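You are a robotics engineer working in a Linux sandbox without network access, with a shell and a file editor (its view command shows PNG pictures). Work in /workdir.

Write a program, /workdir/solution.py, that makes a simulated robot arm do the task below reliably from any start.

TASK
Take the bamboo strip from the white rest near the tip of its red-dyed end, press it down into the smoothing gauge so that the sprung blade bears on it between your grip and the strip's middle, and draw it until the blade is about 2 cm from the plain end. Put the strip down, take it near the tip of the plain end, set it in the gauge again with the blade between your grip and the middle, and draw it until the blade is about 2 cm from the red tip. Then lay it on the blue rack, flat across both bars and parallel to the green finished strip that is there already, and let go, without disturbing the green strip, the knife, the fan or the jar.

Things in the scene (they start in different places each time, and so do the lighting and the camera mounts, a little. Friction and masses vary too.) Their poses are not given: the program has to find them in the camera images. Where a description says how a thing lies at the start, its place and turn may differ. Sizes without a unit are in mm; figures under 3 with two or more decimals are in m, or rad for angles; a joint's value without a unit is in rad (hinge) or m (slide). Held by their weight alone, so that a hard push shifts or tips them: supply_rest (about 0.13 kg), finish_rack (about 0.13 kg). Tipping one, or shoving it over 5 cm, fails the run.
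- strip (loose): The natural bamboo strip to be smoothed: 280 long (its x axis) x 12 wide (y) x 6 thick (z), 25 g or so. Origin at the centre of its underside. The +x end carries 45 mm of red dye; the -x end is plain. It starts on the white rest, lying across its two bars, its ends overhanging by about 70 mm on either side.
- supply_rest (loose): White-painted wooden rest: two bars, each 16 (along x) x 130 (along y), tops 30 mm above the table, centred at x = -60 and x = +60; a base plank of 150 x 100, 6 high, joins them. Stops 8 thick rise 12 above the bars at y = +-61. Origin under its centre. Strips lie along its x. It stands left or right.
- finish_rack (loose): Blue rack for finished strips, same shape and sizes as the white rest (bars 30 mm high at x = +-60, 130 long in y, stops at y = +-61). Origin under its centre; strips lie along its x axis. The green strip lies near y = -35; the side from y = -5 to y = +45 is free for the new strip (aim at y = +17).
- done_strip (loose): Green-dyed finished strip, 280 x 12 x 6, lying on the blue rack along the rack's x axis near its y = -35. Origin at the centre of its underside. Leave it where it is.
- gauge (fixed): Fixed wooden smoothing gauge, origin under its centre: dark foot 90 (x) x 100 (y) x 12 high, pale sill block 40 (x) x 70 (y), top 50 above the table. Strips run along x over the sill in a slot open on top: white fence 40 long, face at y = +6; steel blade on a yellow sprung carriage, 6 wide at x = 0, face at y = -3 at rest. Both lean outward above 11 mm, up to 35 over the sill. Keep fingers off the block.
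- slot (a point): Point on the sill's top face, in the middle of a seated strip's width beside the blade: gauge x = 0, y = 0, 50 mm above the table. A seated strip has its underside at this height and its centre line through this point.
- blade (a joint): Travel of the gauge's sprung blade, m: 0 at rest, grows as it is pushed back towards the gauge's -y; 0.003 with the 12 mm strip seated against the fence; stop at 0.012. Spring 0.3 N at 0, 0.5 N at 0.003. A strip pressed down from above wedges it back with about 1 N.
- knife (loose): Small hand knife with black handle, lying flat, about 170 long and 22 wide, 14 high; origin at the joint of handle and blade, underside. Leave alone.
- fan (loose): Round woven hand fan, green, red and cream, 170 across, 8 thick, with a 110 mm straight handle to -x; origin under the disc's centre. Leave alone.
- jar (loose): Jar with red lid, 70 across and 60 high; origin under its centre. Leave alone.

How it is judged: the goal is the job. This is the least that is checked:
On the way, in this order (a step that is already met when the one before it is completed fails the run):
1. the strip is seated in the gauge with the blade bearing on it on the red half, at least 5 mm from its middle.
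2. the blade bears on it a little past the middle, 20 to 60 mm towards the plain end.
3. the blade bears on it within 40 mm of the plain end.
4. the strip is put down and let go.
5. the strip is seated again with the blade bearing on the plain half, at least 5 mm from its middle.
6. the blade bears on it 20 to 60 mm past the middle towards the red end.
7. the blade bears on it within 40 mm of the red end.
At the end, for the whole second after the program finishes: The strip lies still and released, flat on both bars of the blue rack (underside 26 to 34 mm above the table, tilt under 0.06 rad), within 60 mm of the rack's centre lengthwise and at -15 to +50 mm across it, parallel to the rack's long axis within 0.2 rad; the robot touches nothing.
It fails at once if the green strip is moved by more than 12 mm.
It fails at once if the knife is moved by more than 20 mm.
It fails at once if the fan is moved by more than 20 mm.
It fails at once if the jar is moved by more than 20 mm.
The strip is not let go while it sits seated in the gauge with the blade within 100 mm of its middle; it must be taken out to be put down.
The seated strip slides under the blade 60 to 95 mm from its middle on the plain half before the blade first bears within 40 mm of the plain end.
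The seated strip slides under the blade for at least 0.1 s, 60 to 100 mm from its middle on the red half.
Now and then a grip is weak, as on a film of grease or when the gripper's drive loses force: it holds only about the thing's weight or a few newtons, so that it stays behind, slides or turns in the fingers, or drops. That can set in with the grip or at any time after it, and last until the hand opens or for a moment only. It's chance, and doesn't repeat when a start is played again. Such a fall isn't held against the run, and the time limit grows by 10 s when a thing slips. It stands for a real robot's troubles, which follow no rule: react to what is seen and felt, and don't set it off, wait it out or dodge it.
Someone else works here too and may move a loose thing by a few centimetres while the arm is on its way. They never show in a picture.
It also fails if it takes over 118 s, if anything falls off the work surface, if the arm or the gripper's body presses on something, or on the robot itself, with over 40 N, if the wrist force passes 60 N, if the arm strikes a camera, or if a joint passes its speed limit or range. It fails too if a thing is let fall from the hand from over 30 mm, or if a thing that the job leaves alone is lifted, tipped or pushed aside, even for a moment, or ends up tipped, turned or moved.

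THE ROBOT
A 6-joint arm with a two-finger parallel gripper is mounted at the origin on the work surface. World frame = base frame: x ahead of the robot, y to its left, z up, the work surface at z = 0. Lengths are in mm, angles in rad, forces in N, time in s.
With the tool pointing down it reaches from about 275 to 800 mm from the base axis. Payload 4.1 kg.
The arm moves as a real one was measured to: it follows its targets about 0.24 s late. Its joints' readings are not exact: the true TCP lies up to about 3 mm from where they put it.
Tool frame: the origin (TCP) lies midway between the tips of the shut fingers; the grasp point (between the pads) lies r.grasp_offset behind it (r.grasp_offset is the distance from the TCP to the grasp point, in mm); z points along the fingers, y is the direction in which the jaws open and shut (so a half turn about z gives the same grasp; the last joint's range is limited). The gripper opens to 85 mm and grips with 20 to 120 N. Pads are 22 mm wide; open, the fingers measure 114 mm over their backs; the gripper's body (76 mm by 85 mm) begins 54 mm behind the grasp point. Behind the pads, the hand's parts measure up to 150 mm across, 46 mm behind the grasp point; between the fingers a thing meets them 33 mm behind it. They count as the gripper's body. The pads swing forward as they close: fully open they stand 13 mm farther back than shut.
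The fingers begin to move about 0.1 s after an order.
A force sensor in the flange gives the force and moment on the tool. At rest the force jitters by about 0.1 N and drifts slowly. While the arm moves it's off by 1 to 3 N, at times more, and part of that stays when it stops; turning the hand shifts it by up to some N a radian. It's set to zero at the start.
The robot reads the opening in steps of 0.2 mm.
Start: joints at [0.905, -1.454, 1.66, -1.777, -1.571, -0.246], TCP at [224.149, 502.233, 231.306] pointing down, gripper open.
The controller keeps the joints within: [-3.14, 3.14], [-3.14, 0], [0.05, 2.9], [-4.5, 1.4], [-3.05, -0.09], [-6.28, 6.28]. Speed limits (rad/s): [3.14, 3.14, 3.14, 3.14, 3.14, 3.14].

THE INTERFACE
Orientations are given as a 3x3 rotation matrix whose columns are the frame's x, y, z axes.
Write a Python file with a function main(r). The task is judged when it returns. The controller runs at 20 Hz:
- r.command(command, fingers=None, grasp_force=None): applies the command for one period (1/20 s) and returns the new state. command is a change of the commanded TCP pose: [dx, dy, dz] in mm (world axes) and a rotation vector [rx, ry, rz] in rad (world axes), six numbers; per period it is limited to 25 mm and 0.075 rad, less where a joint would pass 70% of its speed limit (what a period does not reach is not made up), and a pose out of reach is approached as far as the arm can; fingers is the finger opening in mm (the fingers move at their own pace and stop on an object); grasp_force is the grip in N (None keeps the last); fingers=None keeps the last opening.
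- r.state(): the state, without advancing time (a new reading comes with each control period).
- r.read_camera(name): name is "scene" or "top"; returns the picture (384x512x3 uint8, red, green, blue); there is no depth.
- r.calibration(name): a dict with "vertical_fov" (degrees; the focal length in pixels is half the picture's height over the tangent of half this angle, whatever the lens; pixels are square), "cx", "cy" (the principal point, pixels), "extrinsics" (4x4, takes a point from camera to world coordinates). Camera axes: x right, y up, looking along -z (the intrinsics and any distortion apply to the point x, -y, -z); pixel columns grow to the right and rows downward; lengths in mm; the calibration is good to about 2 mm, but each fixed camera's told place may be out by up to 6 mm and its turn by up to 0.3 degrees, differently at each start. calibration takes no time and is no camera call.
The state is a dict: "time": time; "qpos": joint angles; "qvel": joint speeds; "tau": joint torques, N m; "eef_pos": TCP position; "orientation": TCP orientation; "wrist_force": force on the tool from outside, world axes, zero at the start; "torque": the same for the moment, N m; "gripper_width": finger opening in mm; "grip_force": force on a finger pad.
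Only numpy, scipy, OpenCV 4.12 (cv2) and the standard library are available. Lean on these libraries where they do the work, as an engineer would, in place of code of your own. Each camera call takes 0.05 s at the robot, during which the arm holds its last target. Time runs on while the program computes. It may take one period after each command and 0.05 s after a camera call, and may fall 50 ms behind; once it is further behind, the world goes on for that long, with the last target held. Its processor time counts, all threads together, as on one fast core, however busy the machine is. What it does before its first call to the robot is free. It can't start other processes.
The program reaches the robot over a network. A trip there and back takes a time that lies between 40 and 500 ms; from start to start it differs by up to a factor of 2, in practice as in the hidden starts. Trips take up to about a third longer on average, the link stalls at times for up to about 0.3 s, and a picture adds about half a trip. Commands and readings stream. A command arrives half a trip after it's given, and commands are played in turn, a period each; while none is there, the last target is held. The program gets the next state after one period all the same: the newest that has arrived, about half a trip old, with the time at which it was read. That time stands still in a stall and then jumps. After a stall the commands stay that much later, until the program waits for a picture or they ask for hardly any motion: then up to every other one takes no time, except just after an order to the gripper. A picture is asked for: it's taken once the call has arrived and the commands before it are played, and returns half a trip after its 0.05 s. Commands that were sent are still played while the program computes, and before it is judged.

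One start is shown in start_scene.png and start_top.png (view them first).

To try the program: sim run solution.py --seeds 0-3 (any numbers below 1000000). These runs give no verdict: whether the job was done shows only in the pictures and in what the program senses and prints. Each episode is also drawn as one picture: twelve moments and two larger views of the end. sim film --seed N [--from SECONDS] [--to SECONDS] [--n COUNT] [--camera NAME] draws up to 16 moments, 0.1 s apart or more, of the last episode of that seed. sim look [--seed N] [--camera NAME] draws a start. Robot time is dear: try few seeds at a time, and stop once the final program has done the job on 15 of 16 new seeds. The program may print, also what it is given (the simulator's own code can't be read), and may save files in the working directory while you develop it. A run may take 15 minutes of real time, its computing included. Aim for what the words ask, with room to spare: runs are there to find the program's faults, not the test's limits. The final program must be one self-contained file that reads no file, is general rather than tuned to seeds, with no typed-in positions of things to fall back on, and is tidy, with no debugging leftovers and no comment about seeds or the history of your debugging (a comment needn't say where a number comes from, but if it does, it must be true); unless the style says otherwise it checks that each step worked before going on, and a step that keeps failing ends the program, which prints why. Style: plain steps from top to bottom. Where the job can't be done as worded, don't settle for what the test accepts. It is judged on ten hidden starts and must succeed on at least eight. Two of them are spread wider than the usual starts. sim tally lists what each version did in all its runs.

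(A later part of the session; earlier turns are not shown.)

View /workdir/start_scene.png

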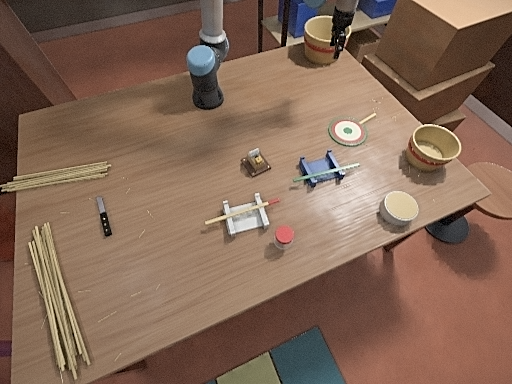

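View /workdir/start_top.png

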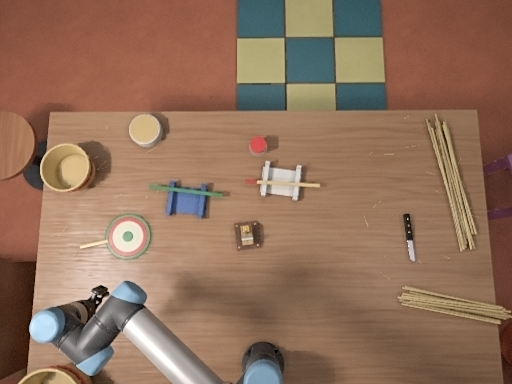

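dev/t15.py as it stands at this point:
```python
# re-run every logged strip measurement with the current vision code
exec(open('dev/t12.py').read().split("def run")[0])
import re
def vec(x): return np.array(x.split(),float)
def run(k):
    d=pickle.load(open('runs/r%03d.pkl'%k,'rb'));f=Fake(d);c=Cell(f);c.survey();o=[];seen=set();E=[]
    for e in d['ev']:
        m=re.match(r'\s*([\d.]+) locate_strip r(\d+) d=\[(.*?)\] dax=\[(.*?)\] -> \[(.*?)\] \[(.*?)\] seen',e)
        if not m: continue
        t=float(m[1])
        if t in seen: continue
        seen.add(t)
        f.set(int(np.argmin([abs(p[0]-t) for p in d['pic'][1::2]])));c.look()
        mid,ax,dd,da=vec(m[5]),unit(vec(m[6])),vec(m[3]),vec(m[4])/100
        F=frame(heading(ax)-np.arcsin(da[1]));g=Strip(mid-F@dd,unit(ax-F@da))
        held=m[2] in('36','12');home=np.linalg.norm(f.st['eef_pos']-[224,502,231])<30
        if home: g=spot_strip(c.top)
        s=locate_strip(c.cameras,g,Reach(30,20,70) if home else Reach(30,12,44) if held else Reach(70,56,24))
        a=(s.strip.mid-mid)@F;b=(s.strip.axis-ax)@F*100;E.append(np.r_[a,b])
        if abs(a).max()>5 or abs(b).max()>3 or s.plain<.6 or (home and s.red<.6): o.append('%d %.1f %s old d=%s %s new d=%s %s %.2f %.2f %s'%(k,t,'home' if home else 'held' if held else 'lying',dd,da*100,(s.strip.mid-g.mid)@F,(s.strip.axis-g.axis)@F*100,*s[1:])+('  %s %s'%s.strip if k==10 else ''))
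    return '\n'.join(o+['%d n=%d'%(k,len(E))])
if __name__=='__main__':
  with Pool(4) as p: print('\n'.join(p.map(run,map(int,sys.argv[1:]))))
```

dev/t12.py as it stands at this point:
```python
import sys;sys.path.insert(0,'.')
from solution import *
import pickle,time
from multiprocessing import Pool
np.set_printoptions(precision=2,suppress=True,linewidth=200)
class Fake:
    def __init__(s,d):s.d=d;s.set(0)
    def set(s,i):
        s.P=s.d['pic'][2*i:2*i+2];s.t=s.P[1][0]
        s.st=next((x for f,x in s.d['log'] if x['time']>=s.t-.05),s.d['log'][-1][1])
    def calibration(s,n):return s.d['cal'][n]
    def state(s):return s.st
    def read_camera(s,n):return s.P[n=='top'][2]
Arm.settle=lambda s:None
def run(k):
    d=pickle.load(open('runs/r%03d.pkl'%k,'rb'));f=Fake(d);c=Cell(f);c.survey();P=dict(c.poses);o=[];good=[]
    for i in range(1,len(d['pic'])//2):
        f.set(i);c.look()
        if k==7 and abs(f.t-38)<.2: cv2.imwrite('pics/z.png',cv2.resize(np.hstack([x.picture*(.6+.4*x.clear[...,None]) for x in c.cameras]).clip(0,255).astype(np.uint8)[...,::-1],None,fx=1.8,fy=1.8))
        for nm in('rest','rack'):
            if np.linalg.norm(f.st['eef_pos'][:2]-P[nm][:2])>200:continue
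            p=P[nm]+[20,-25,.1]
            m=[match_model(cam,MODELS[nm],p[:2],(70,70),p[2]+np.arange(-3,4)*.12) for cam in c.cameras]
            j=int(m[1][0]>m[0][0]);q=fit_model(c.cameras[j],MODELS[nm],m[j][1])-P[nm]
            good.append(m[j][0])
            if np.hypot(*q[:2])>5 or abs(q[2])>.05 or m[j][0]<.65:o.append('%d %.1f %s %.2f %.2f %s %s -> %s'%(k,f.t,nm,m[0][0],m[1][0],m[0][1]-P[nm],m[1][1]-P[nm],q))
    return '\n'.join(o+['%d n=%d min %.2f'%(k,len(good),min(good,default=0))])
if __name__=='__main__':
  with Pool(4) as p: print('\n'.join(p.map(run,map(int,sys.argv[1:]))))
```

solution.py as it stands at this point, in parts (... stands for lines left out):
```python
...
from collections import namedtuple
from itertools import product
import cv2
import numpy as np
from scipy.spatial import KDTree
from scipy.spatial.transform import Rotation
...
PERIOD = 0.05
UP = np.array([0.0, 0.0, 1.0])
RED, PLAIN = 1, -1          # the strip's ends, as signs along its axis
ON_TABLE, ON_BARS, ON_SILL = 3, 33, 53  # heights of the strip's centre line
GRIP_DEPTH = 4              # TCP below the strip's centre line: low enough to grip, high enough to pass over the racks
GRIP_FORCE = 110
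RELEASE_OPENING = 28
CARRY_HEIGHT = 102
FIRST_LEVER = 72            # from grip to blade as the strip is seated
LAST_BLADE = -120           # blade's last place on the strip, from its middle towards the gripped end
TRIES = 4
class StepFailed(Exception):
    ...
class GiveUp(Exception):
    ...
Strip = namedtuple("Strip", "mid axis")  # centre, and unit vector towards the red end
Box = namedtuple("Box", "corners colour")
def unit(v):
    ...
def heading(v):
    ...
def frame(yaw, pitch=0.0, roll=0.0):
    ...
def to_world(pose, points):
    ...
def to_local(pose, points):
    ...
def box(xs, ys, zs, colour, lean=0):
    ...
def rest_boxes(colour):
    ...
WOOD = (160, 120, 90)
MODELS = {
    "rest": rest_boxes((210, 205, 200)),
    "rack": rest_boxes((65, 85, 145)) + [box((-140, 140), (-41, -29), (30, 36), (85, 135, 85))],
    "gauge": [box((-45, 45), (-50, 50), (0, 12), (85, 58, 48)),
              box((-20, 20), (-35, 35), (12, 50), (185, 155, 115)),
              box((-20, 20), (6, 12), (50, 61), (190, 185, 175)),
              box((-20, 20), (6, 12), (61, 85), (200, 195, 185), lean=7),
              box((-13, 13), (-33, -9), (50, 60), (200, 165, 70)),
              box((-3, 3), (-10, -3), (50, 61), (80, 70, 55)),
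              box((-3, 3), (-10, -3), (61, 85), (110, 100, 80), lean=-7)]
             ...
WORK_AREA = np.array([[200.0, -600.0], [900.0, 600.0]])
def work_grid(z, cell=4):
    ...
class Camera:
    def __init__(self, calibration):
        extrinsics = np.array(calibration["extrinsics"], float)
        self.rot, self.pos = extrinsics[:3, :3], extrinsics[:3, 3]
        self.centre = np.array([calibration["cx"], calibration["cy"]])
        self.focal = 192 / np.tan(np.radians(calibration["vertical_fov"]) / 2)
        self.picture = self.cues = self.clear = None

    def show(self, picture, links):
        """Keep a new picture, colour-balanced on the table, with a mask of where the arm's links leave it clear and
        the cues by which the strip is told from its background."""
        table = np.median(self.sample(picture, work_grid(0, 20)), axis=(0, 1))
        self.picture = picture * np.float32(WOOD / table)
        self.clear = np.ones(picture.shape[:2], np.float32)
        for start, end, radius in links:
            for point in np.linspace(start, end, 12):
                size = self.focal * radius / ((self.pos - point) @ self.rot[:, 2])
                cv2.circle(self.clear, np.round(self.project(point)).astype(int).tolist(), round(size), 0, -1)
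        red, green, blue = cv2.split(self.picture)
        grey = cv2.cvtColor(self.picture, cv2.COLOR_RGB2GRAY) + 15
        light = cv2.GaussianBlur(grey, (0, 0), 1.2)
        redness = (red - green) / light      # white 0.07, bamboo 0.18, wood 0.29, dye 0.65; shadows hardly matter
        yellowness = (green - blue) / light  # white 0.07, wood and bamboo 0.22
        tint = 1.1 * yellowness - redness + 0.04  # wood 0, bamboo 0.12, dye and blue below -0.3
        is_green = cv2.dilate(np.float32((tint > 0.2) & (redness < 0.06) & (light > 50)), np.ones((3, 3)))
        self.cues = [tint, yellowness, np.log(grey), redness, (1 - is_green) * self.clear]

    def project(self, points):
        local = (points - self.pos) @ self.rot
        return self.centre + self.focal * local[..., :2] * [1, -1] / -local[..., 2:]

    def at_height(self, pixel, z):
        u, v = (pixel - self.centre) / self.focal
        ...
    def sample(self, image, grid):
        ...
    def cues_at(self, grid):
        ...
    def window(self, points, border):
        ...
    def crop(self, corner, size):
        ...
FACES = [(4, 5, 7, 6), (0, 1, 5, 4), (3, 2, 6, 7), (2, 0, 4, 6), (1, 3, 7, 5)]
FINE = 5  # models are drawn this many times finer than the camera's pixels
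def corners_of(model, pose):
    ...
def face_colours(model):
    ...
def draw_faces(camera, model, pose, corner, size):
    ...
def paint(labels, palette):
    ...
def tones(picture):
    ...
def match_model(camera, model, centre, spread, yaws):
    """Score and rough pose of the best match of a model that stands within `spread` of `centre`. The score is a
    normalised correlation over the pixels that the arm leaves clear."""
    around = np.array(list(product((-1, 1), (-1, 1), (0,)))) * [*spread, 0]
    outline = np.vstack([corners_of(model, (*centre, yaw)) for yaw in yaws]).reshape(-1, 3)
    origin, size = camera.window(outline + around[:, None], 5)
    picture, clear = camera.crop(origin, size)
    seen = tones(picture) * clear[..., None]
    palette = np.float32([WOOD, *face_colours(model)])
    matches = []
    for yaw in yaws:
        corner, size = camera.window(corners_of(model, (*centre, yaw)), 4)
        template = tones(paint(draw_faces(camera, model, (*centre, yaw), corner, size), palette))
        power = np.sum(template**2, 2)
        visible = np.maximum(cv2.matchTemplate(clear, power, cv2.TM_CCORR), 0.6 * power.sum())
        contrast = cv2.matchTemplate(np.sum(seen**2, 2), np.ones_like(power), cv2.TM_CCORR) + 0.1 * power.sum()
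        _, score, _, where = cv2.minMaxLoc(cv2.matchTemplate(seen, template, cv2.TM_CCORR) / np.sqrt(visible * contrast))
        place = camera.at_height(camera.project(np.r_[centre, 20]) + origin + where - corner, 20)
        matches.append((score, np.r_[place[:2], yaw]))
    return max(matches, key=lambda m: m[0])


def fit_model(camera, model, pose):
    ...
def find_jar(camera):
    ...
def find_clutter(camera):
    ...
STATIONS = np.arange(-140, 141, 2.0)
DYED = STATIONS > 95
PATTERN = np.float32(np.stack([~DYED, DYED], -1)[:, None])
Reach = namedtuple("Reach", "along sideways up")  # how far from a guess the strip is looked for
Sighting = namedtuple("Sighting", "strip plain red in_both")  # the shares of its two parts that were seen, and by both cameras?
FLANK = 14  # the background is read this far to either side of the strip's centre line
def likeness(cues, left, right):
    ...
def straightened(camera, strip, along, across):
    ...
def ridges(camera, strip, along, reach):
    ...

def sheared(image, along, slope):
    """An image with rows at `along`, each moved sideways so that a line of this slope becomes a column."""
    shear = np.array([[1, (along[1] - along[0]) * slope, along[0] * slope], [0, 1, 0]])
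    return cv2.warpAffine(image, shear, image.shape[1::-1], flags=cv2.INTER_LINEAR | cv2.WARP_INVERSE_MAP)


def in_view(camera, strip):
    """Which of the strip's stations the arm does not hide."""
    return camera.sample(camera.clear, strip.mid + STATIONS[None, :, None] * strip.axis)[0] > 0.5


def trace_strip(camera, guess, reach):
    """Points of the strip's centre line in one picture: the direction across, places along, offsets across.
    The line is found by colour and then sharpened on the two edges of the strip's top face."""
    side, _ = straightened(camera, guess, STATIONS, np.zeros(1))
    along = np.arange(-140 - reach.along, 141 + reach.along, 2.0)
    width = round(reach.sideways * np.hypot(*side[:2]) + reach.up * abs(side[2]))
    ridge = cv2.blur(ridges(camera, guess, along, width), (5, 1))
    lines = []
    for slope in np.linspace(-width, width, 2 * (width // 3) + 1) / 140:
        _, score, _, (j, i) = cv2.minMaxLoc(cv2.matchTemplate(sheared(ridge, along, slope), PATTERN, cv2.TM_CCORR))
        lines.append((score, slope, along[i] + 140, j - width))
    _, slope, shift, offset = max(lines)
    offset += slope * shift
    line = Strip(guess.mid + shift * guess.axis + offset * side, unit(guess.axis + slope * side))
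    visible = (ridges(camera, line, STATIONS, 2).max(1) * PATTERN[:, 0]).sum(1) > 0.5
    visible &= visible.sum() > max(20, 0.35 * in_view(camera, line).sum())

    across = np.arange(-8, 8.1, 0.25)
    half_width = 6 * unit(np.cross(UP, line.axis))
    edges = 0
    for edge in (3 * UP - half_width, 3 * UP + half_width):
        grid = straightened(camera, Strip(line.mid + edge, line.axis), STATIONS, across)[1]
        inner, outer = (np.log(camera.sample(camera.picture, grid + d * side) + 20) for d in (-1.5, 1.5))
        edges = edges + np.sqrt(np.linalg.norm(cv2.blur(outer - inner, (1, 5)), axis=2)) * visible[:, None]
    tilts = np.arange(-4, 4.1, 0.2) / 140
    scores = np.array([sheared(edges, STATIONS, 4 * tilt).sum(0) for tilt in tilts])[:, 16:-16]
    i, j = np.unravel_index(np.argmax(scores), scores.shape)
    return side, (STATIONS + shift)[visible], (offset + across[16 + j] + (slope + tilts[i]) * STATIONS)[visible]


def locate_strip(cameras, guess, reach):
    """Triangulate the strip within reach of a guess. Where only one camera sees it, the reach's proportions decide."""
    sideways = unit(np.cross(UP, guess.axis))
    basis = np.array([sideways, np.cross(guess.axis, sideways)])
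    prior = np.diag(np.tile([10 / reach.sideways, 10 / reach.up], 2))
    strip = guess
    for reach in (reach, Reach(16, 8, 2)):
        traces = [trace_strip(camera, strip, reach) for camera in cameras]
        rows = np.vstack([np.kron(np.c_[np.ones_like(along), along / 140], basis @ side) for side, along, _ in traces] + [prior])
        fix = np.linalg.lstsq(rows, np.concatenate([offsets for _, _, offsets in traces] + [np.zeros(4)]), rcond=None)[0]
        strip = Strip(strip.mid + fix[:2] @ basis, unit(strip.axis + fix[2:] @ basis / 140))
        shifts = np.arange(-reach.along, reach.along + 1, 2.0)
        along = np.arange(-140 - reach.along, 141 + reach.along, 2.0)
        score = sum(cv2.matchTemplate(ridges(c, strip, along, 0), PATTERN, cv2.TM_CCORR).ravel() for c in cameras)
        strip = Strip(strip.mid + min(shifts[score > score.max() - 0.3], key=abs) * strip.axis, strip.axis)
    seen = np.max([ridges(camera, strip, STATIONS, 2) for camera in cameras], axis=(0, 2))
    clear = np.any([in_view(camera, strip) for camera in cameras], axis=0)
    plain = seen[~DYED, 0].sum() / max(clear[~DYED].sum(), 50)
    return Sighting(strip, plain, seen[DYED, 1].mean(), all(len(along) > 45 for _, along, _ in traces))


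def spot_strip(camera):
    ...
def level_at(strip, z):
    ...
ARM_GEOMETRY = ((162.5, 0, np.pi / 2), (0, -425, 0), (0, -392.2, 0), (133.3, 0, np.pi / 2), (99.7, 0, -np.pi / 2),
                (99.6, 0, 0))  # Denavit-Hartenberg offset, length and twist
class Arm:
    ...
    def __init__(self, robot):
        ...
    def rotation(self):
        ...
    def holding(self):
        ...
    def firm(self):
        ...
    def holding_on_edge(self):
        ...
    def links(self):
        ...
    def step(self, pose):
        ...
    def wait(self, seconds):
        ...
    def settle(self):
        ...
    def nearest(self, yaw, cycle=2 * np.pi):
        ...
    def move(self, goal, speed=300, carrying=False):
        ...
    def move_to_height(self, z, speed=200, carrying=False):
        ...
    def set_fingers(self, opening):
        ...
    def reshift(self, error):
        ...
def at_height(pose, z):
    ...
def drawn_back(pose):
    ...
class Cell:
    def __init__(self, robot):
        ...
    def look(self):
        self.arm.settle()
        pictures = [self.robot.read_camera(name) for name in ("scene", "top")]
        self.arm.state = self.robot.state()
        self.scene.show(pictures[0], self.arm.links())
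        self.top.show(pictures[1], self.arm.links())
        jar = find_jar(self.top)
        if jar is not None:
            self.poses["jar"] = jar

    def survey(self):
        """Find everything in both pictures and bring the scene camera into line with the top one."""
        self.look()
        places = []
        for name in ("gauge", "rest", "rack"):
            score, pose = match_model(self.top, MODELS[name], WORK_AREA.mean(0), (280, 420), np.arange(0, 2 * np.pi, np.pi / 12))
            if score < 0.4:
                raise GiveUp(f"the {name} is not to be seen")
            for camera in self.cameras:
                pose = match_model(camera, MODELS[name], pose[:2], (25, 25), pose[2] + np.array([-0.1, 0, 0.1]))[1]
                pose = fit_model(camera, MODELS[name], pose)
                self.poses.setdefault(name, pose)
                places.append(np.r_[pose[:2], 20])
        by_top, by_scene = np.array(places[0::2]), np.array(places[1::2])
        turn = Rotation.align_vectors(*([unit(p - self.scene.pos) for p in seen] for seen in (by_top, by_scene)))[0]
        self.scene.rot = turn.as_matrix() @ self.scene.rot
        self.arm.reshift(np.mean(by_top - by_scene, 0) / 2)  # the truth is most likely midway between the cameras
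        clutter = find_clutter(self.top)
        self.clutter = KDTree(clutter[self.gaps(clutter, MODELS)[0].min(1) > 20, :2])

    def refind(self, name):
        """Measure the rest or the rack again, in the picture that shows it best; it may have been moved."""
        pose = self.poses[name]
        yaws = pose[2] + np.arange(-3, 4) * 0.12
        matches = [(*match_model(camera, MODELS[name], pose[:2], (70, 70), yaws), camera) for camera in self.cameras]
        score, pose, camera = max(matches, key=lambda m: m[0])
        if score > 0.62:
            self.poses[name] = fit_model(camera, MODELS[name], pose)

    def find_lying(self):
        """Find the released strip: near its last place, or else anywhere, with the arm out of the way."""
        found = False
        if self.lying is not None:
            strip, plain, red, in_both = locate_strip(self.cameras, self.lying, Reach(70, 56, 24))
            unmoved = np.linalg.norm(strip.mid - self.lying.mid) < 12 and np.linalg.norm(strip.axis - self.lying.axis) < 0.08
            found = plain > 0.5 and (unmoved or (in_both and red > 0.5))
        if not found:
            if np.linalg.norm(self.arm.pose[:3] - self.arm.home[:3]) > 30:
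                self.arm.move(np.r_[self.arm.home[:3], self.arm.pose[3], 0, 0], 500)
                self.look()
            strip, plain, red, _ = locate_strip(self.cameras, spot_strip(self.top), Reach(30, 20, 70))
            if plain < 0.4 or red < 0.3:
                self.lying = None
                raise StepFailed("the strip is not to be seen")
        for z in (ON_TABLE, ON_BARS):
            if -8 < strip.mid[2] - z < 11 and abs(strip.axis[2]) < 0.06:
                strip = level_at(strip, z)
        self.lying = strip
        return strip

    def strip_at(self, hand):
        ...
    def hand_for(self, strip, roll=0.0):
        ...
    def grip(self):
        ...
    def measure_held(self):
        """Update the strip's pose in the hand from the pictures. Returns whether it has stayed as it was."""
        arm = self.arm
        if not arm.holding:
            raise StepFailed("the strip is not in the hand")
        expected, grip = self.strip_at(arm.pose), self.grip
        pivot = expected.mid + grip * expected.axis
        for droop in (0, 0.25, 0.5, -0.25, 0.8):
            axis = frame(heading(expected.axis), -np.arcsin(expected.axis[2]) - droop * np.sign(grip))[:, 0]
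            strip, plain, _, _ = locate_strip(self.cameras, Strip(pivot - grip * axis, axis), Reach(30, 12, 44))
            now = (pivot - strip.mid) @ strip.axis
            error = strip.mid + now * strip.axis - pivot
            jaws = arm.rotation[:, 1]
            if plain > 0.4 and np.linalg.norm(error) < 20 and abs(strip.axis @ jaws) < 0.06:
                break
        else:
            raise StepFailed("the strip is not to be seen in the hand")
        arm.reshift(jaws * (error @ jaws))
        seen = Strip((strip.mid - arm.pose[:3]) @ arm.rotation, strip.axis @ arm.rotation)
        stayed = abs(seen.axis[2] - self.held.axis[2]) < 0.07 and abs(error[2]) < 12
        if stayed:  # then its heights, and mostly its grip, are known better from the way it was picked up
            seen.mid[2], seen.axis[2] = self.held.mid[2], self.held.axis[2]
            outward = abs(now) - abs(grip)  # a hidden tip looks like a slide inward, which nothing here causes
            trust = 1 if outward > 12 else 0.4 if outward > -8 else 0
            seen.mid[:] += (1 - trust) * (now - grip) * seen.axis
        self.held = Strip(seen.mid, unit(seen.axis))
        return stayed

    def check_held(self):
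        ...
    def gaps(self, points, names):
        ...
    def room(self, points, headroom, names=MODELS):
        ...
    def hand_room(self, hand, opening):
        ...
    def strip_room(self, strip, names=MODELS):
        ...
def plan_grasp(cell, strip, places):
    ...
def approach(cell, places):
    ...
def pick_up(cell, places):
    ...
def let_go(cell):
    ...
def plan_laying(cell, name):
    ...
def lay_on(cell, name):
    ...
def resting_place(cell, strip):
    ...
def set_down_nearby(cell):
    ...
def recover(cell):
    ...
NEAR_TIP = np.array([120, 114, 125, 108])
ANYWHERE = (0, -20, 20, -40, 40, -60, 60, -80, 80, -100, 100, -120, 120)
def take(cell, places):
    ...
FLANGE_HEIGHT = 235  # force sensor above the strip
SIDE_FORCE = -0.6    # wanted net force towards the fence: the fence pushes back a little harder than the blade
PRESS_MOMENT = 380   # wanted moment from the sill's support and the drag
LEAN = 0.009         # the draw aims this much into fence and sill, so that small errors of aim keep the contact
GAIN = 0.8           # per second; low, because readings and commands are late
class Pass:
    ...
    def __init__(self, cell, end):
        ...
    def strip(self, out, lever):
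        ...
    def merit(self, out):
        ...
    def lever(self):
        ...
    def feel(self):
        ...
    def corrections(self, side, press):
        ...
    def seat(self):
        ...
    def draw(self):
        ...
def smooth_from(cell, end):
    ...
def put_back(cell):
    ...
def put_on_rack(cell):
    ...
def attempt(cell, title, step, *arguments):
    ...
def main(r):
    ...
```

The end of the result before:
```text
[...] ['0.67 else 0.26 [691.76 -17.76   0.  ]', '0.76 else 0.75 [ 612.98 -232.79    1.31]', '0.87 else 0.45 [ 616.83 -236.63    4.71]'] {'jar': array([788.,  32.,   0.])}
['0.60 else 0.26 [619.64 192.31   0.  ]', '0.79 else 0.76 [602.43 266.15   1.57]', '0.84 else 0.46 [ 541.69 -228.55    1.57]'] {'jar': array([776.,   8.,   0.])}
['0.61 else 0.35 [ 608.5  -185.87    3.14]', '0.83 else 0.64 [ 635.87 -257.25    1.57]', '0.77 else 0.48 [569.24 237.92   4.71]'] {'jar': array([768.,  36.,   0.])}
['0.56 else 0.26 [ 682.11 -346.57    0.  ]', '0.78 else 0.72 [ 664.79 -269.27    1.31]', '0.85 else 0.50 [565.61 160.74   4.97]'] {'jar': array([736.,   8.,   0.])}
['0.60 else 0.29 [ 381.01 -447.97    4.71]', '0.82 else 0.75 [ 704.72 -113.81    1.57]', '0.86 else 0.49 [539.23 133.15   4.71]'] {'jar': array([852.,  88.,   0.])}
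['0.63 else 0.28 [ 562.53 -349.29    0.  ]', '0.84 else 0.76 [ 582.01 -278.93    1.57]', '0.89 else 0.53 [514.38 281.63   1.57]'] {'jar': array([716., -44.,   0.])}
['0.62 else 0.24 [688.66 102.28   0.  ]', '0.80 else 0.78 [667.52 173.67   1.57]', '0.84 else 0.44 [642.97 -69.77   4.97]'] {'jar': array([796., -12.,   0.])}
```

```bash
cd /workdir; python3 - <<'E'
s=open('solution.py').read()
def rep(a,b):
    global s
    assert s.count(a)==1,a
    s=s.replace(a,b)
rep("cv2.matchTemplate(seen, template, cv2.TM_CCORR) / np.sqrt(visible * contrast))","2 * cv2.matchTemplate(seen, template, cv2.TM_CCORR) / (visible + contrast))")
rep("""The score is a
    normalised correlation over""","""The score, 1 at
    best, compares the tones over""")
rep("""        score = sum(cv2.matchTemplate(ridges(c, strip, along, 0), PATTERN, cv2.TM_CCORR).ravel() for c in cameras)
""","""        score = 0
        for camera in cameras:
            evidence = ridges(camera, strip, along, 0)
            evidence[:, 0, 0] -= 0.4 * in_view(camera, strip, along)  # bamboo that is missing counts against a place
            score = score + cv2.matchTemplate(evidence, PATTERN, cv2.TM_CCORR).ravel()
""")
rep('''def in_view(camera, strip):
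    """Which of the strip's stations the arm does not hide."""
    return camera.sample(camera.clear, strip.mid + STATIONS[None, :, None] * strip.axis)[0] > 0.5''','''def in_view(camera, strip, along=STATIONS):
    """Which places along the strip the arm does not hide."""
    return camera.sample(camera.clear, strip.mid + along[None, :, None] * strip.axis)[0] > 0.5''')
rep("strip, plain, _, _ = locate_strip","strip, plain, red, _ = locate_strip")
rep("if plain > 0.4 and np.linalg.norm(error)","if plain + 0.2 * red > 0.45 and np.linalg.norm(error)")
open('solution.py','w').write(s)
E
OMP_NUM_THREADS=1 python3 dev/t15.py 1 2 3 4 5 6 7 8 9 11 12
sed -i 's/or m\[j\]\[0\]<.65/or m[j][0]<.6/' dev/t12.py; OMP_NUM_THREADS=1 python3 dev/t12.py 0 1 2 3 4 5 6 7 8 9 10 11 12
python3 - <<'E'
exec(open('/workdir/dev/t12.py').read().split("def run")[0])
for k in (1,2,3,4,7,8,10,12):
    d=pickle.load(open('runs/r%03d.pkl'%k,'rb'));ce=Cell(Fake(d));ce.look();c=ce.top;o=[];cl=c.clear.copy()
    for n,rad in(('gauge',14),('rest',28),('rack',28)):
        c.clear[:]=cl;Y=np.arange(0,2*np.pi,np.pi/12)
        s,p=match_model(c,MODELS[n],WORK_AREA.mean(0),(280,420),Y)
        cv2.circle(c.clear,c.project(np.r_[p[:2],20]).astype(int).tolist(),rad+5,0,-1)
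        o.append('%.2f else %.2f %s'%(s,*match_model(c,MODELS[n],WORK_AREA.mean(0),(280,420),Y)))
    print(o,ce.poses)
E
```

```text
1 22.8 held old d=[-0.05 -1.15  5.23] [-0.    0.53  0.25] new d=[39.94  0.44  5.18] [-0.05  0.24  2.6 ] 1.01 0.00 False
1 n=12
2 22.7 held old d=[ 6.96 -1.84  5.  ] [ 0.    0.52 -0.22] new d=[29.93 -1.9   5.89] [ 0.    0.65 -0.38] 0.91 0.00 True
2 n=12
3 24.3 held old d=[ 7.97 -1.54  3.65] [-0.01  1.57 -1.53] new d=[29.98 -1.2   3.56] [-0.02  1.79 -1.34] 0.97 0.00 True
3 n=12
4 n=36
5 n=14
6 24.2 held old d=[ 8.95 -1.39  3.52] [-0.01  1.96 -2.03] new d=[29.96 -0.97  3.48] [-0.02  2.07 -1.56] 0.97 0.00 True
6 n=12
7 23.5 held old d=[ 0.9  -2.26  4.33] [ 0.02  1.14 -2.24] new d=[31.9  -2.01  4.13] [ 0.02  1.41 -2.38] 0.97 0.00 True
7 24.8 held old d=[17.93  0.07  3.15] [ 0.02  0.01 -2.56] new d=[31.91  0.14  3.3 ] [ 0.03  0.35 -3.13] 0.98 0.00 True
7 43.7 lying old d=[  3.    -3.29 -28.24] [-0.14 -4.79  2.02] new d=[  1.99  -3.26 -27.25] [-0.11 -2.76 -3.67] 0.99 0.94 True
7 49.1 held old d=[3.   0.31 0.38] [-0.09 -1.09 -4.16] new d=[ 0.    0.26 -1.21] [-0.01 -0.14  1.37] 0.99 0.96 True
7 n=16
8 11.9 held old d=[-7.    1.72 -0.55] [-0.02 -0.01  1.79] new d=[ 0.    1.65 -0.36] [-0.02 -0.27  1.88] 0.98 0.00 True
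8 21.6 held old d=[ 6.93 -1.71  5.2 ] [-0.02  0.01  1.15] new d=[35.9  -1.7   5.63] [-0.03  0.02  1.12] 0.98 0.00 True
8 n=19
9 31.9 held old d=[28.55 -1.19 -8.44] [0.04 2.64 7.22] new d=[33.59 -1.36 -7.94] [0.   2.43 7.53] 1.00 0.00 True
9 34.8 held old d=[-26.99   1.14  -9.47] [-0.05 -0.15  3.15] new d=[-23.95  -0.78  -5.79] [-0.29 -2.56  7.29] 0.91 0.00 False
9 n=14
11 11.9 held old d=[-8.    1.18 -0.67] [-0.02 -0.41  2.05] new d=[-0.    1.12 -0.49] [-0.01 -0.    1.33] 0.94 0.00 True
11 21.5 held old d=[ 2.94 -1.7   4.25] [-0.04 -0.13  1.78] new d=[33.93 -1.94  5.67] [-0.05  0.03  2.03] 0.97 0.00 True
11 53.3 lying old d=[ 9.    6.9  -7.23] [-0.03  1.33 -1.84] new d=[ 7.99  6.74 -3.92] [-0.02  1.27  1.6 ] 0.89 0.92 True
11 n=21
12 61.2 held old d=[ 2.94 -1.11  4.26] [-0.01  1.95 -0.86] new d=[35.96  0.36  3.6 ] [-0.06  0.3   2.8 ] 0.90 0.00 False
12 n=24
0 n=18 min 0.71
1 10.2 rest 0.56 0.56 [27.81 -2.78 -0.02] [ 2.94  2.67 -0.02] -> [11.08 -0.91  0.01]
1 n=10 min 0.56
2 n=14 min 0.64
3 n=10 min 0.62
4 n=16 min 0.68
5 n=11 min 0.65
6 n=10 min 0.63
7 n=15 min 0.62
8 n=16 min 0.65
9 16.4 rest 0.35 0.65 [ 4.72  0.43 -0.02] [-5.25 11.71 -0.02] -> [-8.18 14.35  0.01]
9 31.9 rest 0.61 0.64 [ 0.94  3.99 -0.02] [-7.57 28.25 -0.02] -> [-9.57 19.73  0.06]
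9 n=12 min 0.64
10 57.3 rest 0.52 0.79 [31.52  1.66 -0.02] [-7.42  1.33 -0.14] -> [-5.68 -2.08 -0.09]
10 61.0 rest 0.49 0.79 [35.3   1.75 -0.14] [-7.42  1.33 -0.14] -> [-4.77 -2.14 -0.09]
10 n=13 min 0.70
11 88.3 rack 0.76 0.73 [ 3.98 -6.13 -0.02] [-1.32 -1.19 -0.02] -> [ 6.96 -2.22 -0.01]
11 n=12 min 0.67
12 98.8 rack 0.74 0.71 [ 3.88  0.96 -0.02] [ 0.05  1.96 -0.02] -> [ 5.87 -0.5   0.04]
12 n=28 min 0.71
['0.55 else 0.22 [380.14 108.22   0.79]', '0.79 else 0.64 [ 591.99 -210.08    1.57]', '0.85 else 0.37 [551.19  81.57   4.45]'] {'jar': array([772.,  28.,   0.])}
['0.67 else 0.23 [ 571.93 -295.46    0.  ]', '0.72 else 0.64 [663.89  54.19   1.57]', '0.86 else 0.34 [ 616.83 -236.63    4.71]'] {'jar': array([788.,  32.,   0.])}
['0.60 else 0.25 [ 484.54 -155.34    3.14]', '0.78 else 0.65 [602.43 266.15   1.57]', '0.83 else 0.36 [ 537.99 -228.54    1.57]'] {'jar': array([776.,   8.,   0.])}
['0.61 else 0.25 [ 683.4  -397.36    3.14]', '0.81 else 0.59 [ 635.87 -257.25    1.57]', '0.74 else 0.36 [569.24 237.92   4.71]'] {'jar': array([768.,  36.,   0.])}
['0.53 else 0.24 [ 582.65 -471.36    4.71]', '0.77 else 0.61 [ 664.79 -269.27    1.31]', '0.84 else 0.38 [565.61 160.74   4.97]'] {'jar': array([736.,   8.,   0.])}
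['0.60 else 0.28 [ 381.01 -447.97    4.71]', '0.82 else 0.62 [ 704.72 -113.81    1.57]', '0.85 else 0.39 [539.23 133.15   4.71]'] {'jar': array([852.,  88.,   0.])}
['0.63 else 0.20 [476.21 157.33   1.57]', '0.84 else 0.62 [ 582.01 -278.93    1.57]', '0.88 else 0.43 [514.38 281.63   1.57]'] {'jar': array([716., -44.,   0.])}
['0.61 else 0.22 [569.04  -7.06   4.71]', '0.78 else 0.70 [667.42 177.47   1.57]', '0.81 else 0.34 [642.97 -69.77   4.97]'] {'jar': array([796., -12.,   0.])}
```

```bash
cd /workdir; python3 - <<'E'
s=open('solution.py').read()
def rep(a,b):
    global s
    assert s.count(a)==1,a
    s=s.replace(a,b)
rep('''        for start, end, radius in links:
            for point in np.linspace(start, end, 12):
                size = self.focal * radius / ((self.pos - point) @ self.rot[:, 2])
                cv2.circle(self.clear, np.round(self.project(point)).astype(int).tolist(), round(size), 0, -1)
''','''        for capsule in capsules:
            self.mask(*capsule)
''')
rep('''def show(self, picture, links):
        """Keep a new picture, colour-balanced on the table, with a mask of where the arm's links leave it clear and
        the cues by which the strip is told from its background."""''','''def show(self, picture, capsules):
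        """Keep a new picture, colour-balanced on the table, with a mask of where it is clear of the given capsules
        and the cues by which the strip is told from its background."""''')
rep('''    def project(self''','''    def mask(self, start, end, radius):
        for point in np.linspace(start, end, 12):
            size = self.focal * radius / ((self.pos - point) @ self.rot[:, 2])
            cv2.circle(self.clear, np.round(self.project(point)).astype(int).tolist(), round(size), 0, -1)

    def project(self''')
rep('''        self.scene.show(pictures[0], self.arm.links())
        self.top.show(pictures[1], self.arm.links())
''','''        hiding = self.arm.links()
        if "gauge" in self.poses:
            hiding.append((*to_world(self.poses["gauge"], [[0, -10, 55], [0, 5, 65]]), 25))
        self.scene.show(pictures[0], hiding)
        self.top.show(pictures[1], hiding)
''')
rep('''for name in ("gauge", "rest", "rack"):''','''for name in ("gauge", "rack", "rest"):''')
rep('''                places.append(np.r_[pose[:2], 20])
''','''                places.append(np.r_[pose[:2], 20])
            self.top.mask(places[-2], places[-2], 55)  # so that it is not taken for the next thing too
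''')
rep('''        if score > 0.62:
            self.poses[name] = fit_model(camera, MODELS[name], pose)
''','''        if score > 0.55:
            pose = fit_model(camera, MODELS[name], pose)
            if np.abs((pose - self.poses[name]) / [8, 8, 0.06]).max() > 1:  # else the first, unhidden view was better
                self.poses[name] = pose
''')
rep('''"""Which places along the strip the arm does not hide."""''','''"""Which places along the strip are not hidden."""''')
open('solution.py','w').write(s)
E
OMP_NUM_THREADS=1 python3 dev/t15.py 1 2 3 4 5 6 7 8 9 10 11 12
```

```text
1 39.0 held old d=[ 1.   -0.72  0.06] [-0.    0.24 -0.5 ] new d=[-0.01 -0.91  2.96] [-0.06  0.27 -3.96] 1.07 0.99 True
1 48.5 held old d=[1.04 1.03 4.14] [-0.02 -1.06  2.89] new d=[8.04 1.07 4.49] [-0.01 -0.63  2.11] 1.02 0.03 True
1 n=12
2 22.7 held old d=[ 6.96 -1.84  5.  ] [ 0.    0.52 -0.22] new d=[-0.08 -2.97  6.79] [-0.17  4.32 -5.2 ] 0.90 0.00 False
2 50.0 held old d=[2.04 1.04 4.86] [-0.01 -0.32 -0.76] new d=[-5.93  1.09  5.61] [0.   0.03 0.43] 1.00 0.02 True
2 n=12
3 24.3 held old d=[ 7.97 -1.54  3.65] [-0.01  1.57 -1.53] new d=[-0.03 -2.48  4.76] [-0.42  6.2  -7.34] 0.99 0.00 True
3 52.2 held old d=[ 3.02 -0.59  3.16] [-0.02  0.5  -1.32] new d=[-3.98 -0.51  3.49] [-0.01  0.63 -0.79] 1.00 0.00 True
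3 n=12
4 n=36
5 n=14
6 24.2 held old d=[ 8.95 -1.39  3.52] [-0.01  1.96 -2.03] new d=[-0.04 -1.53  3.45] [-0.36  6.26 -6.83] 0.98 0.00 True
6 51.9 held old d=[ 3.04 -0.59  3.55] [-0.02 -0.19 -1.14] new d=[-3.97 -0.28  3.83] [-0.01  0.03 -0.81] 1.01 0.00 True
6 n=12
7 24.8 held old d=[17.93  0.07  3.15] [ 0.02  0.01 -2.56] new d=[-0.09 -0.02  3.57] [ 0.03  0.06 -3.19] 1.00 0.00 True
7 43.7 lying old d=[  3.    -3.29 -28.24] [-0.14 -4.79  2.02] new d=[  1.99  -3.26 -27.25] [-0.11 -2.76 -3.67] 0.99 0.94 True
7 49.1 held old d=[3.   0.31 0.38] [-0.09 -1.09 -4.16] new d=[ 0.    0.26 -1.21] [-0.01 -0.14  1.37] 0.99 0.96 True
7 61.7 held old d=[5.03 0.38 2.23] [-0.02 -1.35  3.14] new d=[-3.98  0.64  2.1 ] [-0.   -0.28  2.41] 1.00 0.00 True
7 n=16
8 11.9 held old d=[-7.    1.72 -0.55] [-0.02 -0.01  1.79] new d=[ 0.    1.72 -0.44] [-0.02 -0.02  1.57] 0.97 0.00 True
8 21.6 held old d=[ 6.93 -1.71  5.2 ] [-0.02  0.01  1.15] new d=[-0.09 -1.71  4.62] [-0.01  0.01  0.67] 0.98 0.00 True
8 n=19
9 31.9 held old d=[28.55 -1.19 -8.44] [0.04 2.64 7.22] new d=[-0.38 -2.23 -8.97] [0.02 2.86 6.77] 1.01 0.00 True
9 34.8 held old d=[-26.99   1.14  -9.47] [-0.05 -0.15  3.15] new d=[-23.95  -0.77  -5.78] [-0.3  -2.54  7.52] 0.91 0.00 False
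9 59.4 held old d=[ 1.04 -1.93  3.87] [0.   0.22 1.91] new d=[-3.97 -1.87  3.17] [0.   0.03 0.24] 1.01 0.01 True
9 n=14
10 8.8 held old d=[-8.    0.1   5.97] [-0. -0. -0.] new d=[-0.    4.37 -0.47] [-0.02 -1.49  1.59] 0.94 0.00 False  [529.55 276.01  57.53] [0.01 1.   0.02]
10 21.5 held old d=[22.98 -0.2   0.75] [-0.01  0.19 -3.22] new d=[-0.01  0.09  0.91] [ 0.01 -0.13 -1.44] 0.82 0.00 False  [466.39 214.12  51.48] [ 0.24  0.97 -0.  ]
10 29.6 lying old d=[-2.    0.52  0.6 ] [-0.01 -0.14  1.26] new d=[0.   0.81 0.12] [-0.04  1.72 -2.14] 0.95 0.98 True  [515.7  282.17  33.12] [ 0.01  1.   -0.02]
10 40.4 lying old d=[ 30.38  11.36 -11.46] [-14.07  25.39 -29.5 ] new d=[-2.73  1.83  7.26] [-0.1  -0.5  -0.49] 1.00 0.86 True  [451.6  144.08  54.81] [ 0.23  0.96 -0.18]
10 42.9 lying old d=[-29.85  -1.72  18.4 ] [  6.5  -19.69  21.49] new d=[-31.09  -1.71  17.8 ] [  6.32 -28.01  28.91] 0.89 0.93 True  [452.39 147.49  53.89] [ 0.22  0.96 -0.18]
10 47.2 held old d=[23.24  3.69 -8.13] [ -7.56  20.52 -14.77] new d=[0.69 0.2  2.53] [0.5  0.15 1.92] 0.39 0.92 False  [452.59 149.46  82.02] [ 0.14  0.96 -0.24]
10 50.9 lying old d=[ 38.03  14.53 -21.32] [ -8.54  20.17 -17.01] new d=[ 5.98  2.94 -1.08] [0.11 2.24 0.35] 0.80 0.93 False  [450.95 155.22  53.41] [ 0.12  0.96 -0.26]
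10 52.7 lying old d=[-23.65  -3.44  14.6 ] [  4.15 -12.6   12.65] new d=[-36.11  -3.93  20.99] [  5.07 -25.5   26.54] 0.92 0.97 True  [450.2  152.77  54.16] [ 0.18  0.97 -0.16]
10 57.3 held old d=[ 31.93  18.47 -29.17] [-10.92  25.48 -16.95] new d=[-11.18   1.5    3.91] [ 3.24 -1.67 14.24] 0.73 0.91 False  [448.2  154.61  76.68] [ 0.06  0.99 -0.15]
10 61.0 lying old d=[16.97  3.49 -8.2 ] [ -6.51  12.62 -13.96] new d=[-15.09   1.33   5.  ] [ 1.81 -8.51  8.56] 0.82 0.67 False  [447.18 150.17  52.77] [ 0.13  0.97 -0.22]
10 63.9 home old d=[ 3.   -1.76 -0.25] [-0.17 -5.77 -0.81] new d=[-0.95 -0.2  28.15] [  3.36  -0.93 -17.6 ] 0.90 0.93 True  [447.26 151.69  53.15] [ 0.13  0.98 -0.18]
10 n=17
11 11.9 held old d=[-8.    1.18 -0.67] [-0.02 -0.41  2.05] new d=[-0.    0.91 -0.03] [-0.02 -0.26  1.95] 0.98 0.00 True
11 24.2 held old d=[-5.   -0.07  2.9 ] [-0.03  0.01  2.48] new d=[ 0.02 -0.07  3.32] [-0.03 -0.09  3.04] 0.89 0.00 True
11 47.4 held old d=[-11.89  -0.61 -43.53] [ -7.8    1.21 -38.7 ] new d=[-11.32   0.78 -45.81] [ -6.81  -1.95 -35.9 ] 0.94 0.92 False
11 53.3 lying old d=[ 9.    6.9  -7.23] [-0.03  1.33 -1.84] new d=[ 7.99  6.74 -3.92] [-0.02  1.27  1.6 ] 0.89 0.92 True
11 85.3 held old d=[ 4.99 -0.26 -0.79] [-0.   -0.54  2.54] new d=[-6.   -0.07 -0.43] [0.   0.44 2.98] 1.00 0.01 True
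11 n=21
12 61.2 held old d=[ 2.94 -1.11  4.26] [-0.01  1.95 -0.86] new d=[-0.02  0.22  2.05] [-0.06  0.3   2.8 ] 0.90 0.00 False
12 95.3 held old d=[3.05 0.02 3.92] [-0.   -0.57 -0.18] new d=[-3.96  0.13  4.34] [-0.   -0.28 -0.1 ] 1.00 0.01 True
12 n=24
```

```bash
cd /workdir; cat > dev/t16.py <<'E'
exec(open('dev/t12.py').read().split("def run")[0])
import re
def vec(x): return np.array(x.split(),float)
o=[]
for k,t in ((3,24.3),(2,22.7),(1,48.5),(1,39.0)):
    d=pickle.load(open('runs/r%03d.pkl'%k,'rb'));f=Fake(d);c=Cell(f);c.survey()
    e=next(e for e in d['ev'] if e.startswith('%5.1f locate'%t));m=re.search(r'-> \[(.*?)\] \[(.*?)\]',e);s=Strip(vec(m[1]),unit(vec(m[2])))
    f.set(int(np.argmin([abs(p[0]-t) for p in d['pic'][1::2]])));c.look()
    for cam in c.cameras:
        al=np.arange(-170,170,.5);g=straightened(cam,s,al,np.arange(-25,25.1,.5))[1]
        a=cam.sample(cam.picture*(.6+.4*cam.clear[...,None]),g).transpose(1,0,2).copy()
        side,x,y=trace_strip(cam,s,Reach(30,12,44))
        for u,v in zip(x,y): a[int((v+25)*2),int(np.clip((u+170)*2,0,679))]=(0,0,255)
        r=ridges(cam,s,al,25);im=cv2.resize(np.dstack([r.max(2),r[...,0],r[...,0]]).transpose(1,0,2)*255,(680,101))
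        o.append(np.hstack([a,im]))
cv2.imwrite('pics/z.png',np.vstack(o).clip(0,255).astype(np.uint8)[...,::-1])
E
python3 dev/t16.py
```

View /workdir/pics/z.png

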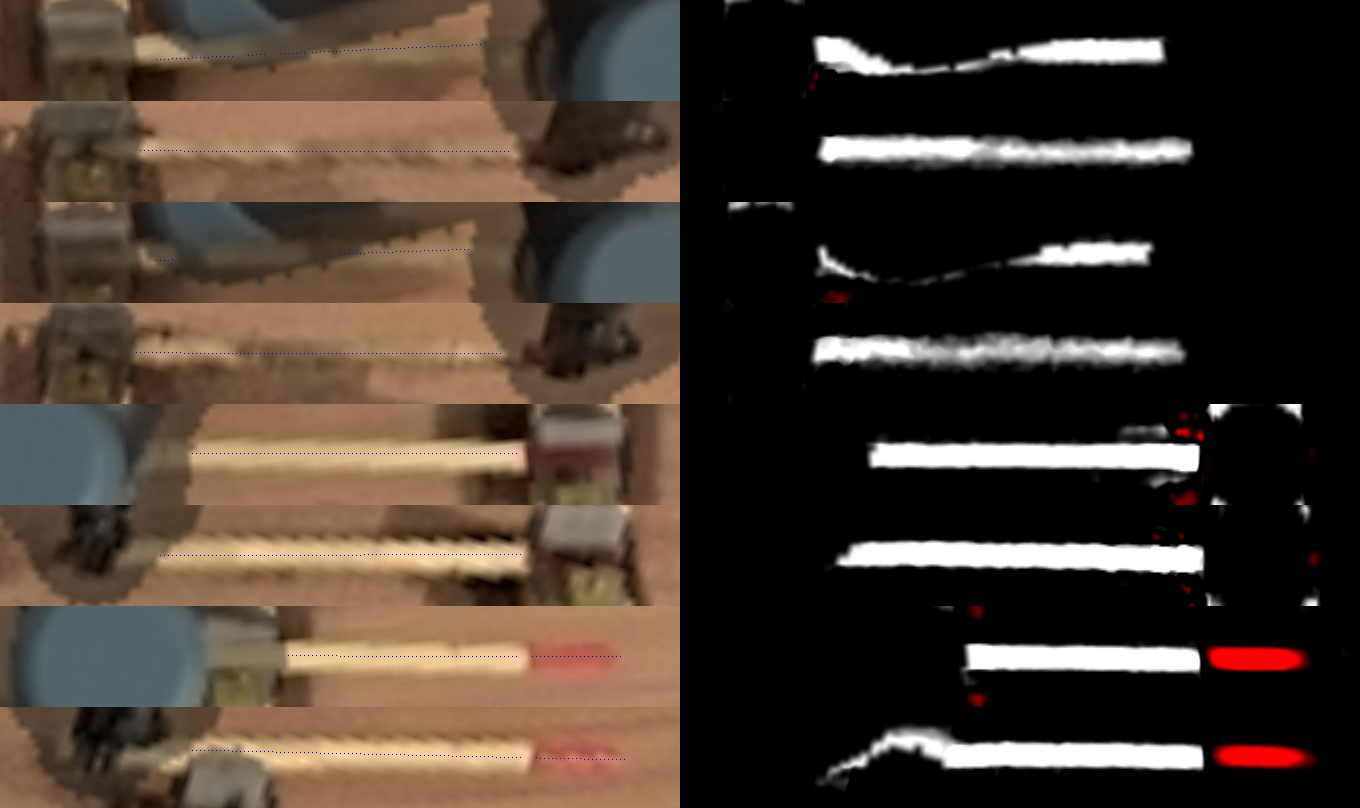

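```bash
cd /workdir; python3 - <<'E'
s=open('solution.py').read()
def rep(a,b):
    global s
    assert s.count(a)==1,a
    s=s.replace(a,b)
rep("        self.cues = [tint, yellowness, np.log(grey), redness, (1 - is_green) * self.clear]","""        usable = (1 - is_green) * cv2.dilate(self.clear, np.ones((7, 7)))  # the mask without its margin
        self.cues = [tint, yellowness, np.log(grey), redness, usable]""")
rep("""    visible = (ridges(camera, line, STATIONS, 2).max(1) * PATTERN[:, 0]).sum(1) > 0.5
    visible &= visible.sum() > max(20, 0.35 * in_view(camera, line).sum())
""","""    clear = in_view(camera, line)
    visible = clear & ((ridges(camera, line, STATIONS, 2).max(1) * PATTERN[:, 0]).sum(1) > 0.5)
    visible &= visible.sum() > max(25, 0.35 * clear.sum())
""")
rep("plain = seen[~DYED, 0].sum() / max(clear[~DYED].sum(), 50)","plain = seen[clear & ~DYED, 0].sum() / max(np.sum(clear & ~DYED), 50)")
open('solution.py','w').write(s)
E
OMP_NUM_THREADS=1 python3 dev/t15.py 1 2 3 4 5 6 7 8 9 10 11 12
```

```text
1 13.0 held old d=[ 1.   -0.58  1.81] [-0.   -0.27  0.09] new d=[-0.   -0.32 -4.02] [-0.14  0.3  -5.2 ] 1.00 0.04 True
1 39.0 held old d=[ 1.   -0.72  0.06] [-0.    0.24 -0.5 ] new d=[-0.02 -0.91  3.09] [-0.06  0.3  -4.12] 0.98 0.99 True
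1 n=12
2 22.7 held old d=[ 6.96 -1.84  5.  ] [ 0.    0.52 -0.22] new d=[-0.07 -2.15  5.72] [ 0.    1.09 -0.96] 0.97 0.09 False
2 n=12
3 24.3 held old d=[ 7.97 -1.54  3.65] [-0.01  1.57 -1.53] new d=[-0.02 -1.33  3.29] [-0.    0.7  -0.42] 0.99 0.19 True
3 n=12
4 n=36
5 n=14
6 24.2 held old d=[ 8.95 -1.39  3.52] [-0.01  1.96 -2.03] new d=[-0.03 -1.34  3.09] [-0.    1.23 -0.5 ] 0.99 0.14 True
6 n=12
7 24.8 held old d=[17.93  0.07  3.15] [ 0.02  0.01 -2.56] new d=[-0.09 -0.11  3.34] [ 0.03  0.06 -3.18] 0.99 0.25 True
7 43.7 lying old d=[  3.    -3.29 -28.24] [-0.14 -4.79  2.02] new d=[  1.99  -3.52 -27.24] [-0.11 -2.67 -3.96] 0.99 0.94 True
7 49.1 held old d=[3.   0.31 0.38] [-0.09 -1.09 -4.16] new d=[ 0.    0.07 -0.9 ] [-0.02 -0.08  1.65] 0.97 0.96 True
7 n=16
8 11.9 held old d=[-7.    1.72 -0.55] [-0.02 -0.01  1.79] new d=[ 0.    1.7  -0.09] [-0.02 -0.15  1.73] 0.98 0.18 True
8 21.6 held old d=[ 6.93 -1.71  5.2 ] [-0.02  0.01  1.15] new d=[-0.09 -1.71  4.62] [-0.01  0.01  0.67] 0.99 0.13 True
8 n=19
9 31.9 held old d=[28.55 -1.19 -8.44] [0.04 2.64 7.22] new d=[ 3.63 -2.23 -8.61] [0.02 2.86 6.77] 1.00 0.00 True
9 34.8 held old d=[-26.99   1.14  -9.47] [-0.05 -0.15  3.15] new d=[-23.95  -0.6   -6.04] [-0.3  -2.39  7.55] 0.91 0.01 False
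9 n=14
10 8.8 held old d=[-8.    0.1   5.97] [-0. -0. -0.] new d=[-0.    4.37 -0.47] [-0.02 -1.49  1.59] 0.94 0.23 False  [529.55 276.01  57.53] [0.01 1.   0.02]
10 21.5 held old d=[22.98 -0.2   0.75] [-0.01  0.19 -3.22] new d=[-0.01  0.08  0.88] [ 0.01 -0.13 -1.44] 0.82 0.06 False  [466.39 214.12  51.45] [ 0.24  0.97 -0.  ]
10 29.6 lying old d=[-2.    0.52  0.6 ] [-0.01 -0.14  1.26] new d=[0.   0.81 0.12] [-0.04  1.72 -2.14] 0.95 0.98 True  [515.7  282.17  33.12] [ 0.01  1.   -0.02]
10 40.4 lying old d=[ 30.38  11.36 -11.46] [-14.07  25.39 -29.5 ] new d=[-0.85  1.73  6.38] [ 0.01 -0.46  0.12] 0.89 0.90 True  [452.07 145.9   53.93] [ 0.23  0.96 -0.17]
10 42.9 lying old d=[-29.85  -1.72  18.4 ] [  6.5  -19.69  21.49] new d=[-31.14  -1.59  17.78] [  6.29 -27.88  28.56] 0.89 0.92 True  [452.28 147.43  53.87] [ 0.22  0.96 -0.19]
10 47.2 held old d=[23.24  3.69 -8.13] [ -7.56  20.52 -14.77] new d=[0.69 0.2  2.53] [0.5  0.15 1.91] 0.44 0.92 False  [452.59 149.46  82.02] [ 0.14  0.96 -0.24]
10 50.9 lying old d=[ 38.03  14.53 -21.32] [ -8.54  20.17 -17.01] new d=[ 5.98  3.04 -1.06] [0.11 2.17 0.35] 0.79 0.93 False  [450.85 155.24  53.43] [ 0.12  0.96 -0.26]
10 52.7 lying old d=[-23.65  -3.44  14.6 ] [  4.15 -12.6   12.65] new d=[-36.17  -4.21  21.05] [  5.04 -25.66  26.64] 0.91 0.97 True  [450.48 152.73  54.22] [ 0.18  0.97 -0.16]
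10 57.3 held old d=[ 31.93  18.47 -29.17] [-10.92  25.48 -16.95] new d=[-11.43   0.35   3.47] [2.5  0.74 9.65] 0.69 0.95 False  [449.35 154.34  76.24] [ 0.04  0.98 -0.2 ]
10 61.0 lying old d=[16.97  3.49 -8.2 ] [ -6.51  12.62 -13.96] new d=[-13.25   1.72   4.46] [-0.08 -1.16 -0.18] 0.79 0.55 False  [446.85 152.03  52.23] [ 0.06  0.95 -0.3 ]
10 63.9 home old d=[ 3.   -1.76 -0.25] [-0.17 -5.77 -0.81] new d=[-0.95 -0.2  28.15] [  3.35  -0.93 -17.59] 0.89 0.93 True  [447.26 151.69  53.15] [ 0.13  0.98 -0.18]
10 n=17
11 11.9 held old d=[-8.    1.18 -0.67] [-0.02 -0.41  2.05] new d=[-0.    1.12 -0.18] [-0.01 -0.    1.77] 0.95 0.35 True
11 45.1 held old d=[ 1.   -0.64  6.19] [-0.29 -0.51  7.59] new d=[-0.02 -0.47  5.73] [-0.08 -0.52  3.62] 0.95 0.99 True
11 53.3 lying old d=[ 9.    6.9  -7.23] [-0.03  1.33 -1.84] new d=[ 7.99  6.74 -3.92] [-0.02  1.27  1.6 ] 0.90 0.92 True
11 n=21
12 61.2 held old d=[ 2.94 -1.11  4.26] [-0.01  1.95 -0.86] new d=[-0.02  0.22  2.05] [-0.06  0.3   2.8 ] 0.91 0.07 False
12 n=24
```

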